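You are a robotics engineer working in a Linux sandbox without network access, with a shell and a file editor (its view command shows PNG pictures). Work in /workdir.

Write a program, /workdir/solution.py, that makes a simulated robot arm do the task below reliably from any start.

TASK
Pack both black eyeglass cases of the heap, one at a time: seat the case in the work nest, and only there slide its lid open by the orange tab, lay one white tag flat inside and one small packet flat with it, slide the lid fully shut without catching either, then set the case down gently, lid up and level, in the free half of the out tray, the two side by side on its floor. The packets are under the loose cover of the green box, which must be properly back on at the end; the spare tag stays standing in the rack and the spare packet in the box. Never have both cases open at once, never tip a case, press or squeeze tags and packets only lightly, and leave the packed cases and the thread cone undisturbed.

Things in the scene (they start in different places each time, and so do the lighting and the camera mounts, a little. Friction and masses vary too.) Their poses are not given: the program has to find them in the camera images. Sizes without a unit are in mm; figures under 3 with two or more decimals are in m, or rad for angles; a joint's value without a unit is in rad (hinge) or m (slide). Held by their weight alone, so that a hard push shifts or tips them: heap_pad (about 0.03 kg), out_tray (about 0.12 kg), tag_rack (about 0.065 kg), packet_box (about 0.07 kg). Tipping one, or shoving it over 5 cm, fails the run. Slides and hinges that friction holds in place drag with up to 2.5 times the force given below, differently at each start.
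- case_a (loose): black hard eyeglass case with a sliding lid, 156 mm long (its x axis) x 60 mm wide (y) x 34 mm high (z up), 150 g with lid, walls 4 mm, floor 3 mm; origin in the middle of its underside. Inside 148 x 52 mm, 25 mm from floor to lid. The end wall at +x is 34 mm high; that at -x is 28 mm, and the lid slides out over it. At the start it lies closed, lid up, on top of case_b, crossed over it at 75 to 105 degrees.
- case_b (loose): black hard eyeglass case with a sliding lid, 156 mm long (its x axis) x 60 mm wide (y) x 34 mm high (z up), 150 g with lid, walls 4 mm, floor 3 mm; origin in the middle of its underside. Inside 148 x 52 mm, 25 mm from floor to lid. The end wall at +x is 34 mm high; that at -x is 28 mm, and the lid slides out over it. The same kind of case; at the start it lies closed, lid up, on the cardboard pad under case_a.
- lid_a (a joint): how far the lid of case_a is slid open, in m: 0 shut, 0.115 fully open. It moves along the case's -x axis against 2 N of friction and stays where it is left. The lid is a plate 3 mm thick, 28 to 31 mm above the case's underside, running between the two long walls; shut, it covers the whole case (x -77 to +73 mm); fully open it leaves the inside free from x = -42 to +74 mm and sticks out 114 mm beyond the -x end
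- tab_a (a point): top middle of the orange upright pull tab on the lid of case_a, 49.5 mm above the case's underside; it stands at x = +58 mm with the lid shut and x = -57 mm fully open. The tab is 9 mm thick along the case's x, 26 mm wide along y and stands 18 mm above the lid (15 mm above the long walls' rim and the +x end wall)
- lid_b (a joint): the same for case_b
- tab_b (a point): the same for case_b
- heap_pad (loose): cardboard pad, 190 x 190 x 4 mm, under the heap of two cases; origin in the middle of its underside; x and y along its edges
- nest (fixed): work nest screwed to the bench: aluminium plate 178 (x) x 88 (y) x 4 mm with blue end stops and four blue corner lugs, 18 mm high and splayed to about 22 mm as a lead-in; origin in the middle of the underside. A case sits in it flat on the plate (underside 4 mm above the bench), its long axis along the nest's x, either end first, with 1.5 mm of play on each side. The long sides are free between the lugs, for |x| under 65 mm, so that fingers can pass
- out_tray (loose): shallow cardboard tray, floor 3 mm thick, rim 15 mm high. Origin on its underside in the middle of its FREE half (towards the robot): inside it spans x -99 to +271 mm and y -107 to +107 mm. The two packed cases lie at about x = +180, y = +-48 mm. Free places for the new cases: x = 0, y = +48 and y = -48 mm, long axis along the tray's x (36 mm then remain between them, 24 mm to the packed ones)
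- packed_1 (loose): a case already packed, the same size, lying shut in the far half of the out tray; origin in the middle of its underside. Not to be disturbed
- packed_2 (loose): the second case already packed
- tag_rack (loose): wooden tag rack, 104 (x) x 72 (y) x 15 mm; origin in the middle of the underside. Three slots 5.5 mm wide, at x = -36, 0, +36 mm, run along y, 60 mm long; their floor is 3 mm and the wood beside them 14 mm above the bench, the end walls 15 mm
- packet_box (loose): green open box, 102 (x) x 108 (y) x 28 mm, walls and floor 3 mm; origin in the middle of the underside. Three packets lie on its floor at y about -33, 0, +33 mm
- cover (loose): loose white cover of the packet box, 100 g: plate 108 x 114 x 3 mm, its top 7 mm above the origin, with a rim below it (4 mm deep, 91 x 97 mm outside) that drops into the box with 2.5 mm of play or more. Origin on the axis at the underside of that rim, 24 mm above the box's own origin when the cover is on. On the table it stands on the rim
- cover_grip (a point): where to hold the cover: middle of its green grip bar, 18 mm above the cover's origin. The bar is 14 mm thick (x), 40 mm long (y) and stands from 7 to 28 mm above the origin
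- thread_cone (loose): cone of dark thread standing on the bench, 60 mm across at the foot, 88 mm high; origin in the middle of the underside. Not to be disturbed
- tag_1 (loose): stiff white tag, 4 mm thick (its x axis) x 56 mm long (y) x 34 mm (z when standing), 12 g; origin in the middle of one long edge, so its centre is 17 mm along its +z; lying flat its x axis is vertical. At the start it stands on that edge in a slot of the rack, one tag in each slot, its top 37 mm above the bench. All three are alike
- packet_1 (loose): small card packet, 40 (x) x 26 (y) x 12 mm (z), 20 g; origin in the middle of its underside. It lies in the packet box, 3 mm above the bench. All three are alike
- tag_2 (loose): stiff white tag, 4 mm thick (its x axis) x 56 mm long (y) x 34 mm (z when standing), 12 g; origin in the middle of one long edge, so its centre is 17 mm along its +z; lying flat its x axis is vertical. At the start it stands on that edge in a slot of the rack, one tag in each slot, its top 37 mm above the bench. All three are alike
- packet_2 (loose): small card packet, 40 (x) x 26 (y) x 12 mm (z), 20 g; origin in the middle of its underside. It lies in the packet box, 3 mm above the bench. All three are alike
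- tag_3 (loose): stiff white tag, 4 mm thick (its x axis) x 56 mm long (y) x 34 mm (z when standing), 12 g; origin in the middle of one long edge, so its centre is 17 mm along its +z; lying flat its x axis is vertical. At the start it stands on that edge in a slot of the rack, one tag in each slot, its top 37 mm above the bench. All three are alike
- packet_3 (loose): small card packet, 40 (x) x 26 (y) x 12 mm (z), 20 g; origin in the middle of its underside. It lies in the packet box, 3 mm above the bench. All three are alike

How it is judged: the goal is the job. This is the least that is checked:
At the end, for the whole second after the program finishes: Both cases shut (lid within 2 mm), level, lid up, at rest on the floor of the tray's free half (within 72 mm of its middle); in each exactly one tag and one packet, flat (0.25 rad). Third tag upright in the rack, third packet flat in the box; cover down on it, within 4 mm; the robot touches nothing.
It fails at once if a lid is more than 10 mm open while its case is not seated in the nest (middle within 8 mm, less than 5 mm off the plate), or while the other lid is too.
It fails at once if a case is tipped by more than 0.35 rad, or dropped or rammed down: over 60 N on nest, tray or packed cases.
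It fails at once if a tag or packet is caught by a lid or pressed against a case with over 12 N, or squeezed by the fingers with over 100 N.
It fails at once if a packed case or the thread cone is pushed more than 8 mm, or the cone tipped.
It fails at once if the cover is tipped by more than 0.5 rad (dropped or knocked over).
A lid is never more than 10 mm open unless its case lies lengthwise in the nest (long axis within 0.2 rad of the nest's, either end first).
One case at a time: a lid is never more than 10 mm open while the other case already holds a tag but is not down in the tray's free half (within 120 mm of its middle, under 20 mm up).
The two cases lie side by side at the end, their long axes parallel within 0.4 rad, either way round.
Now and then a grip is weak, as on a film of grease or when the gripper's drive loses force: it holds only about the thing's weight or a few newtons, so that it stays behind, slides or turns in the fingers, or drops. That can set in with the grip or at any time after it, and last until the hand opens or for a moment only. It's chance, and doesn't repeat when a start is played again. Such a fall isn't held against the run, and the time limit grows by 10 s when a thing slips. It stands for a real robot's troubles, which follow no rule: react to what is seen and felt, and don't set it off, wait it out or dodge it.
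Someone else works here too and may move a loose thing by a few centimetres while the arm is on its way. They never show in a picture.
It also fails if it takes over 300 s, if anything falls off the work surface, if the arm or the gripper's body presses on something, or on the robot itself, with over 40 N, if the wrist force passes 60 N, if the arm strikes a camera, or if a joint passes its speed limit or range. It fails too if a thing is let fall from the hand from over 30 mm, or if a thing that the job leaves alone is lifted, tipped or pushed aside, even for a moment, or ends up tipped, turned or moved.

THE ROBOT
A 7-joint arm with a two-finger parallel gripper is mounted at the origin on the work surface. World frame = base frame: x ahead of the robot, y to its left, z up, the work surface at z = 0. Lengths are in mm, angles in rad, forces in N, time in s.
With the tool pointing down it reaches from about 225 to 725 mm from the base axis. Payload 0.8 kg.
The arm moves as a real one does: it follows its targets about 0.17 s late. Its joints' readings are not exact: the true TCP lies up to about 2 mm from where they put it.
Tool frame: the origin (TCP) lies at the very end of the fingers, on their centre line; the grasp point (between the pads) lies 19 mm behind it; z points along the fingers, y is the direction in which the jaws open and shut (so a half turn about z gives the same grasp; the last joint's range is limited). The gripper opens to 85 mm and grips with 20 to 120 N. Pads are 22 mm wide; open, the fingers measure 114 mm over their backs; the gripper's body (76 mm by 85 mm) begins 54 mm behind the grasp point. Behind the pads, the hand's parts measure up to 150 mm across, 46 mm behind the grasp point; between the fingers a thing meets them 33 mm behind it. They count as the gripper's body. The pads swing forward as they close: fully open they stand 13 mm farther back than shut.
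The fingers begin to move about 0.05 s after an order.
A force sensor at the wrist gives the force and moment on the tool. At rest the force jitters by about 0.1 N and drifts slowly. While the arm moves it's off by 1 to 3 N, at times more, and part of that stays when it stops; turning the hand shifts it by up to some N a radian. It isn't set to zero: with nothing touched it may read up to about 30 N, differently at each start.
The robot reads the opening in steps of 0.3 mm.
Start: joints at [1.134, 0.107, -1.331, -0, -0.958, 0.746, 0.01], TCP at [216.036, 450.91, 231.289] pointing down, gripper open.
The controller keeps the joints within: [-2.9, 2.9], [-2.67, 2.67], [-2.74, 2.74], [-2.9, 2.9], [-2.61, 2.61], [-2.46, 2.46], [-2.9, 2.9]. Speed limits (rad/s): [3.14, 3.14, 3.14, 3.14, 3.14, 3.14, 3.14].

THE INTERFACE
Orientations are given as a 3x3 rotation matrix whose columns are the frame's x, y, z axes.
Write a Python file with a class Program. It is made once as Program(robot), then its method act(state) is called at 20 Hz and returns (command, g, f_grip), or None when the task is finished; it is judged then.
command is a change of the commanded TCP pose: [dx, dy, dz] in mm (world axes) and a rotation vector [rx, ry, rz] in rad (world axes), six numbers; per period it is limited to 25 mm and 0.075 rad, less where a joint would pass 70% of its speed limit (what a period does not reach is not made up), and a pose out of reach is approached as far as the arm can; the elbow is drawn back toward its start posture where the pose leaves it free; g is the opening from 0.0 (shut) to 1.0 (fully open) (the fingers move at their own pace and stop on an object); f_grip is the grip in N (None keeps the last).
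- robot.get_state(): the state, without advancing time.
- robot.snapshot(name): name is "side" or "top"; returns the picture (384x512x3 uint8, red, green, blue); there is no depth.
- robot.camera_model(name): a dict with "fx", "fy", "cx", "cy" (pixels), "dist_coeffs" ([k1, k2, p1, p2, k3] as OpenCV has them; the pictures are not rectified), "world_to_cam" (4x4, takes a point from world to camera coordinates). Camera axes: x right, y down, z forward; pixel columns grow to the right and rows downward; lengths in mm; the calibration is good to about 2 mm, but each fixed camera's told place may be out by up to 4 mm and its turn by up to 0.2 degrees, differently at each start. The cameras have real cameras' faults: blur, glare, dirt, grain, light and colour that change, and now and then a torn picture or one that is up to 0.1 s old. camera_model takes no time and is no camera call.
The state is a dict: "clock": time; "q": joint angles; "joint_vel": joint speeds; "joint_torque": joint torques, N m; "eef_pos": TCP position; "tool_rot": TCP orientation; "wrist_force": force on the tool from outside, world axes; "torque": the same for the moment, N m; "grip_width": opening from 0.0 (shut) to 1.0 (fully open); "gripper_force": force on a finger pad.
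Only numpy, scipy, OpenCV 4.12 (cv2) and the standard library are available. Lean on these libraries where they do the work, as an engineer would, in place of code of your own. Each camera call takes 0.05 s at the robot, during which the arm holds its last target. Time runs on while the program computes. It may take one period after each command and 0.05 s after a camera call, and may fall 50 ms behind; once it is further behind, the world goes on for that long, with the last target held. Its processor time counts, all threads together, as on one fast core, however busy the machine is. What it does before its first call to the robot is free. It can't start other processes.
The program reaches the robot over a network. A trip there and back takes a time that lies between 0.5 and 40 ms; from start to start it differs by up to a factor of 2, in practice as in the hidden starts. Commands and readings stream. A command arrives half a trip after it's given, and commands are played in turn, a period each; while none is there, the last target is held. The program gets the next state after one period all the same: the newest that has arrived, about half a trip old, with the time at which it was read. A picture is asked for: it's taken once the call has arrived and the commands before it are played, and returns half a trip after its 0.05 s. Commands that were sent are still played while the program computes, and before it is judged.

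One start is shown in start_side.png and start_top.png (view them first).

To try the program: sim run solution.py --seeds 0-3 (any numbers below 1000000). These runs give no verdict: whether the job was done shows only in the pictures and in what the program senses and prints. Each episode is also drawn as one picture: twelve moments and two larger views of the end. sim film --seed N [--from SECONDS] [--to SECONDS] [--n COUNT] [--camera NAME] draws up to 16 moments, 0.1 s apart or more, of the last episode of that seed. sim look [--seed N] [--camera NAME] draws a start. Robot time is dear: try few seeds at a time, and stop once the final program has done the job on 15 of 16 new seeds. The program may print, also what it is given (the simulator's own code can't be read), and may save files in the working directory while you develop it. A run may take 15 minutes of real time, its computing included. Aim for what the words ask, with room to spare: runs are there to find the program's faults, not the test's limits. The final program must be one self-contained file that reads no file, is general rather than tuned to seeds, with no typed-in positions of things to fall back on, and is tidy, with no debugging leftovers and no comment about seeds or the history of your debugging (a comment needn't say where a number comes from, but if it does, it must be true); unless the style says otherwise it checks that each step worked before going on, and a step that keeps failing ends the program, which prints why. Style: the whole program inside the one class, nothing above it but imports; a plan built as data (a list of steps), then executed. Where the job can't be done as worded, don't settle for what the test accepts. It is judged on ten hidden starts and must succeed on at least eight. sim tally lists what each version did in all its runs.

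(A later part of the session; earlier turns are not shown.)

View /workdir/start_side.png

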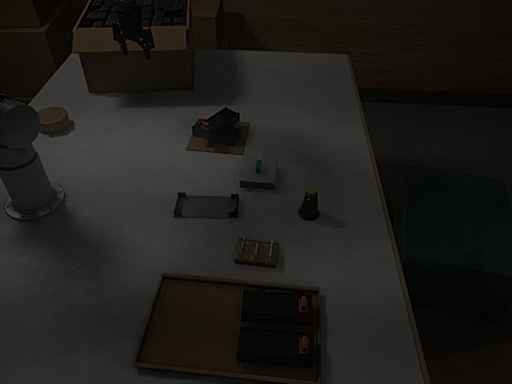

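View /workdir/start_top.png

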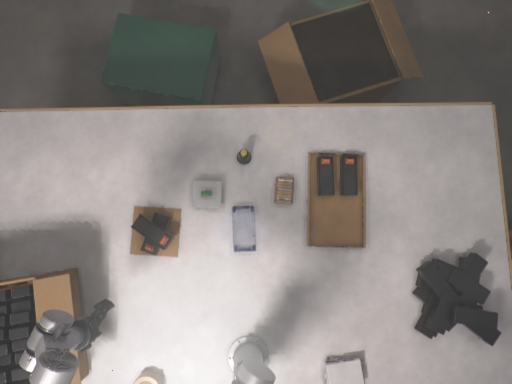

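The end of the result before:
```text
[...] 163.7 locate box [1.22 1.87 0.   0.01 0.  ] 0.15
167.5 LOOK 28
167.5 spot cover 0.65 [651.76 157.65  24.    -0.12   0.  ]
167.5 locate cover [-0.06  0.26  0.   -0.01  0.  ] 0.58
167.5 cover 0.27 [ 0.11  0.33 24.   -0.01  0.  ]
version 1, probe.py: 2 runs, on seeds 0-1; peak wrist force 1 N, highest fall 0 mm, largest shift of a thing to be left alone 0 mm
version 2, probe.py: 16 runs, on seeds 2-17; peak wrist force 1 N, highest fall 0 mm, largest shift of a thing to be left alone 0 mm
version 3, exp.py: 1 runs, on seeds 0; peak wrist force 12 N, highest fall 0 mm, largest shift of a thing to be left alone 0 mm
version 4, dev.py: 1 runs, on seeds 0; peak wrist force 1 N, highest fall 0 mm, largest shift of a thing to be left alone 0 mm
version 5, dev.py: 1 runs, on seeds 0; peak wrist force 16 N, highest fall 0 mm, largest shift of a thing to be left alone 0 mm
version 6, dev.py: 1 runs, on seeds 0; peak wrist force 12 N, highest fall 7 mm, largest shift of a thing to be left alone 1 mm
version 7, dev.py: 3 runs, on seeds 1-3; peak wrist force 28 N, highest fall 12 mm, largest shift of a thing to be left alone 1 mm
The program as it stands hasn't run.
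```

```bash
cd /workdir; tail -n 32 log/s2.txt; echo; tail -n +12 log/s3.txt | grep -v -e LOOK -e spot -e 'locate' | cut -c1-150; python3 draw.py 1:7:nest:0:100 1:9:nest:0:100 1:10:nest:0:100 1:11:nest:0:100 2:6:nest:0:100 2:9:nest:0:100 2:27:box:0 3:9:nest:0:100
```

View /workdir/o.png

```text
151.0 LOOK 23
151.0 spot tray 0.90 [ 507.14 -350.53    0.     -0.06    0.  ]
151.0 locate tray [0.23 1.13 0.   0.   0.  ] 0.40
155.2 LOOK 24
155.2 spot case_b 1.20 [ 507.12 -301.21    3.     -0.06    0.  ]
155.2 locate case_b [0.66 0.87 0.   0.01 0.  ] 0.56
155.2 stowed 2.78 [ 0.55 49.    3.    0.    0.  ]
155.6 LOOK 25
155.6 spot box 0.77 [628.94 148.63   0.     0.01   0.  ]
155.6 locate box [-0.45 -1.58  0.    0.01  0.  ] 0.66
159.0 LOOK 26
159.0 spot cover 0.27 [299.72 184.37   0.    -0.03   0.  ]
159.0 locate cover [ 0.09  0.04  0.   -0.01  0.  ] 0.78
159.0 approach cover [ 0.09  0.04  0.   -0.01  0.  ]
160.9 grip 12.86 41.69 [ 0.93  0.76  0.52 -0.01  0.  ]
164.3 LOOK 27
164.3 spot box 0.18 [625.35  87.13   0.    -0.05   0.  ]
164.3 locate box [ -3.   -69.66   0.    -0.1    0.  ] 0.34
168.5 LOOK 28
168.5 spot cover 0.57 [628.62  80.32  24.    -0.08   0.  ]
168.5 locate cover [ 2.76 -2.18  0.   -0.03  0.  ] 0.83
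168.5 cover 3.71 [ 2.79 -1.78 24.   -0.03  0.  ]
168.5 FAIL the cover is not down on the box
170.2 LOOK 29
170.2 spot box 0.08 [664.44 113.45   0.    -0.08   0.  ]
170.2 FAIL box is not to be seen
172.0 LOOK 30
172.0 spot box 0.08 [664.44 113.45   0.    -0.08   0.  ]
172.0 FAIL box is not to be seen
173.7 LOOK 31
173.7 spot box 0.08 [664.44 113.45   0.    -0.08   0.  ]
173.7 FAIL box is not to be seen

4.8 unsettled [ 3.13  4.84 10.18 -0.   -0.02]
15.3 touch -69.06 67.91 24.06 -15.76 spans 136.97 39.83 bench 0.24
15.3 register [ 0.04  2.77 -1.72  0.   -0.    0.   -1.25  0.34  3.06  0.    0.   -0.  ] [ 2.78  1.11 -0.39 -1.47 -0.41  0.45  1.46 -0.35 -0.03 -1.94 -
15.3 nest [0.66 0.38 0.   0.   0.  ] {'nest': array([492.36,   0.76,   0.  ,  -0.14,   0.  ]), 'cover': array([ 651.93, -160.13,   24.  ,   -0.06,    
18.6 approach cover [-0.31 -0.4   0.   -0.    0.  ]
20.5 grip 12.86 42.12 [ 0.31 -0.03  0.42 -0.    0.  ]
26.1 packet_1 [  0.79 -31.93   3.     0.     0.  ] 0.86
26.1 packet_2 [ 0.92  0.68  3.   -0.02  0.  ] 0.85
26.1 packet_3 [-0.05 33.64  3.    0.02  0.  ] 0.86
28.3 approach case_a [-0.31  1.12  0.   -0.    0.  ]
30.6 grip 58.57 58.00 [ 0.54 -0.52  0.67  0.   -0.  ]
34.2 gauge [ 4.49 -0.    0.    0.    0.  ] [ 4.13  1.2  -3.49  0.05 -0.01]
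38.2 seated -0.04 [ 0.96 -0.38  4.    0.01  0.  ]
41.5 grip 8.21 25.06 [-0.06  0.15  0.32  0.    0.  ]
44.5 slide [5.14 2.88 3.13] [ 3.8  -1.74 -0.03] [-55.87  -0.14  38.32  -1.57   0.  ]
49.0 approach rack [-0.02 -0.2   0.    0.    0.  ]
50.7 grip 53.92 20.95 [ 0.35  0.42  0.77  0.   -0.  ]
55.0 unsettled [ 3.24  3.85 -0.73 -0.03 -0.03]
58.0 tag True
61.4 approach box [-0.78 -0.21  0.    0.01  0.  ]
63.1 unsettled [-0.25 -0.09 -0.03 -0.01  0.  ]
65.4 unsettled [-0.43 -0.09 -0.16 -0.01  0.  ]
65.6 grip 39.14 21.50 [-0.14 -0.18 -0.01 -0.01  0.  ]
69.0 unsettled [-0.22 -0.12 -0.07 -0.01  0.  ]
71.0 packet False
74.1 unsettled [-0.29 -0.1  -0.06 -0.01  0.  ]
76.1 unsettled [-0.21 -0.18 -0.02 -0.01  0.  ]
76.4 grip 8.21 24.07 [-0.38 -0.19  0.09 -0.01  0.  ]
79.3 slide [5.09 1.64 7.49] [-4.2   0.48 -1.71] [55.   -0.4  38.99  1.56  0.  ]
80.5 unsettled [ 0.24 -0.2   0.26 -0.01 -0.  ]
81.8 shut [59.87  0.08 37.95  1.56  0.  ]
86.2 approach case_a [ 3.5  -0.52  0.    0.01  0.  ]
87.9 unsettled [-0.13 -0.16  0.06 -0.01 -0.  ]
90.2 unsettled [-0.16 -0.32  0.02 -0.01 -0.  ]
90.5 grip 58.85 58.55 [-0.26 -0.42  0.68 -0.01  0.  ]
94.6 unsettled [-0.1   0.05  0.12 -0.01 -0.  ]
97.0 unsettled [-0.26 -0.27 -0.12 -0.01  0.  ]
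100.0 stowed 0.11 [ 2.07 49.96  3.   -0.01  0.  ]
104.3 approach case_b [ 0.58  0.01  0.   -0.01  0.  ]
106.1 unsettled [ 0.01 -0.35  0.06 -0.01  0.  ]
108.3 unsettled [-0.12 -0.15  0.   -0.01  0.  ]
108.7 grip 59.12 58.72 [ 0.06 -0.4   0.51 -0.01  0.  ]
113.6 unsettled [-0.14 -0.21  0.02 -0.01 -0.  ]
113.9 gauge [ 3.31 -0.    0.    0.    0.  ] [ 3.01  3.93 -3.55  0.03 -0.02]
115.3 unsettled [-0.11 -0.17  0.06 -0.01 -0.  ]
119.0 seated -0.03 [ 0.91 -0.17  4.    0.02  0.  ]
122.3 unsettled [-0.21 -0.14 -0.01 -0.01  0.  ]
124.2 unsettled [ 0.01 -0.04  0.07 -0.01  0.  ]
124.6 grip 8.21 24.27 [-0.07 -0.1   0.13 -0.01  0.  ]
127.5 slide [5.92 1.27 3.15] [ 5.39 -0.49  0.86] [-55.77  -0.15  37.97  -1.58   0.  ]
132.1 approach rack [-1.59  1.25  0.   -0.02  0.  ]
133.7 unsettled [-0.13  0.08  0.17 -0.03 -0.  ]
135.5 grip 54.19 21.02 [ 0.28  0.05  0.52  0.   -0.  ]
139.8 unsettled [ 4.41  3.76 -0.77 -0.01 -0.03]
142.8 tag False
146.2 approach box [ 0.46 -0.74  0.   -0.01  0.  ]
147.9 unsettled [-0.06  0.07 -0.05 -0.02 -0.  ]
150.2 unsettled [-0.28 -0.11 -0.2  -0.02 -0.  ]
150.4 grip 39.14 21.34 [ 0.13 -0.18 -0.01 -0.02  0.  ]
153.8 unsettled [-0.1  -0.08 -0.14 -0.02 -0.  ]
155.7 packet False
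158.9 unsettled [-0.15 -0.06 -0.1  -0.02 -0.  ]
160.9 unsettled [-0.08 -0.17 -0.06 -0.02  0.  ]
161.2 grip 8.21 23.52 [-0.22 -0.25  0.1  -0.02  0.  ]
164.1 slide [5.42 1.72 7.87] [-4.41 -0.49 -2.39] [55.15 -0.31 39.34  1.56  0.  ]
165.3 unsettled [ 0.37 -0.16  0.22 -0.02 -0.  ]
166.7 shut [59.96  0.06 37.87  1.56  0.  ]
171.0 approach case_b [3.27 0.09 0.   0.01 0.  ]
172.8 unsettled [ 0.01  0.03  0.02 -0.02 -0.  ]
175.0 unsettled [-0.02 -0.07 -0.02 -0.02 -0.  ]
175.3 grip 59.12 57.32 [-0.11 -0.47  0.63 -0.02  0.  ]
178.9 unsettled [ 0.18  0.16  0.09 -0.02 -0.  ]
181.3 unsettled [-0.07 -0.07 -0.07 -0.02 -0.  ]
184.3 stowed 0.05 [  2.03 -45.98   3.    -0.01   0.  ]
188.1 approach cover [-0.05  0.05  0.    0.    0.  ]
189.7 unsettled [-0.07 -0.06 -0.09 -0.02 -0.  ]
191.8 unsettled [-0.14 -0.17 -0.06 -0.02 -0.  ]
192.2 grip 13.14 39.82 [ 1.13 -0.69  0.65 -0.02 -0.  ]
196.0 unsettled [-0.15 -0.01  0.2  -0.02  0.  ]
198.1 unsettled [-0.13 -0.05 -0.   -0.02 -0.  ]
200.8 cover 3.61 [  6.07 -22.16  24.     0.04   0.  ]
200.8 FAIL the cover is not down on the box
204.3 approach cover [ 0.3   0.73  0.   -0.    0.  ]
205.8 unsettled [-0.52  0.04 -0.32 -0.02  0.  ]
208.0 unsettled [-0.64  0.1  -0.59 -0.02  0.  ]
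208.3 grip 12.59 42.32 [ 0.16 -0.16  0.15 -0.02 -0.  ]
210.3 unsettled [-0.16 -0.15  0.   -0.02 -0.  ]
212.5 unsettled [ 6.58 -5.71 11.54 -0.02 -0.01]
216.2 cover 6.55 [ 7.3  14.92 24.    0.03  0.  ]
216.2 FAIL the cover is not down on the box
219.4 approach cover [ 0.15 -0.18  0.   -0.    0.  ]
220.9 unsettled [ -6.98   5.7  -11.77   0.     0.01]
223.0 grip 13.14 40.57 [ 1.96 -0.69  1.59 -0.   -0.  ]
224.5 FAIL box is not to be seen
227.7 approach cover [-13.3  -14.25   0.    -0.07   0.  ]
229.2 approach cover [-0.03  0.05  0.    0.    0.  ]
231.9 unsettled [ 0.76  0.25  1.03 -0.    0.  ]
232.3 grip 13.14 39.21 [ 1.5  -1.26  2.14 -0.   -0.  ]
235.2 unsettled [ 0.39 -0.15  0.48 -0.   -0.  ]
238.2 cover 0.66 [ 4.36 -4.13 24.    0.01  0.  ]
238.2 FAIL the cover is not down on the box
```

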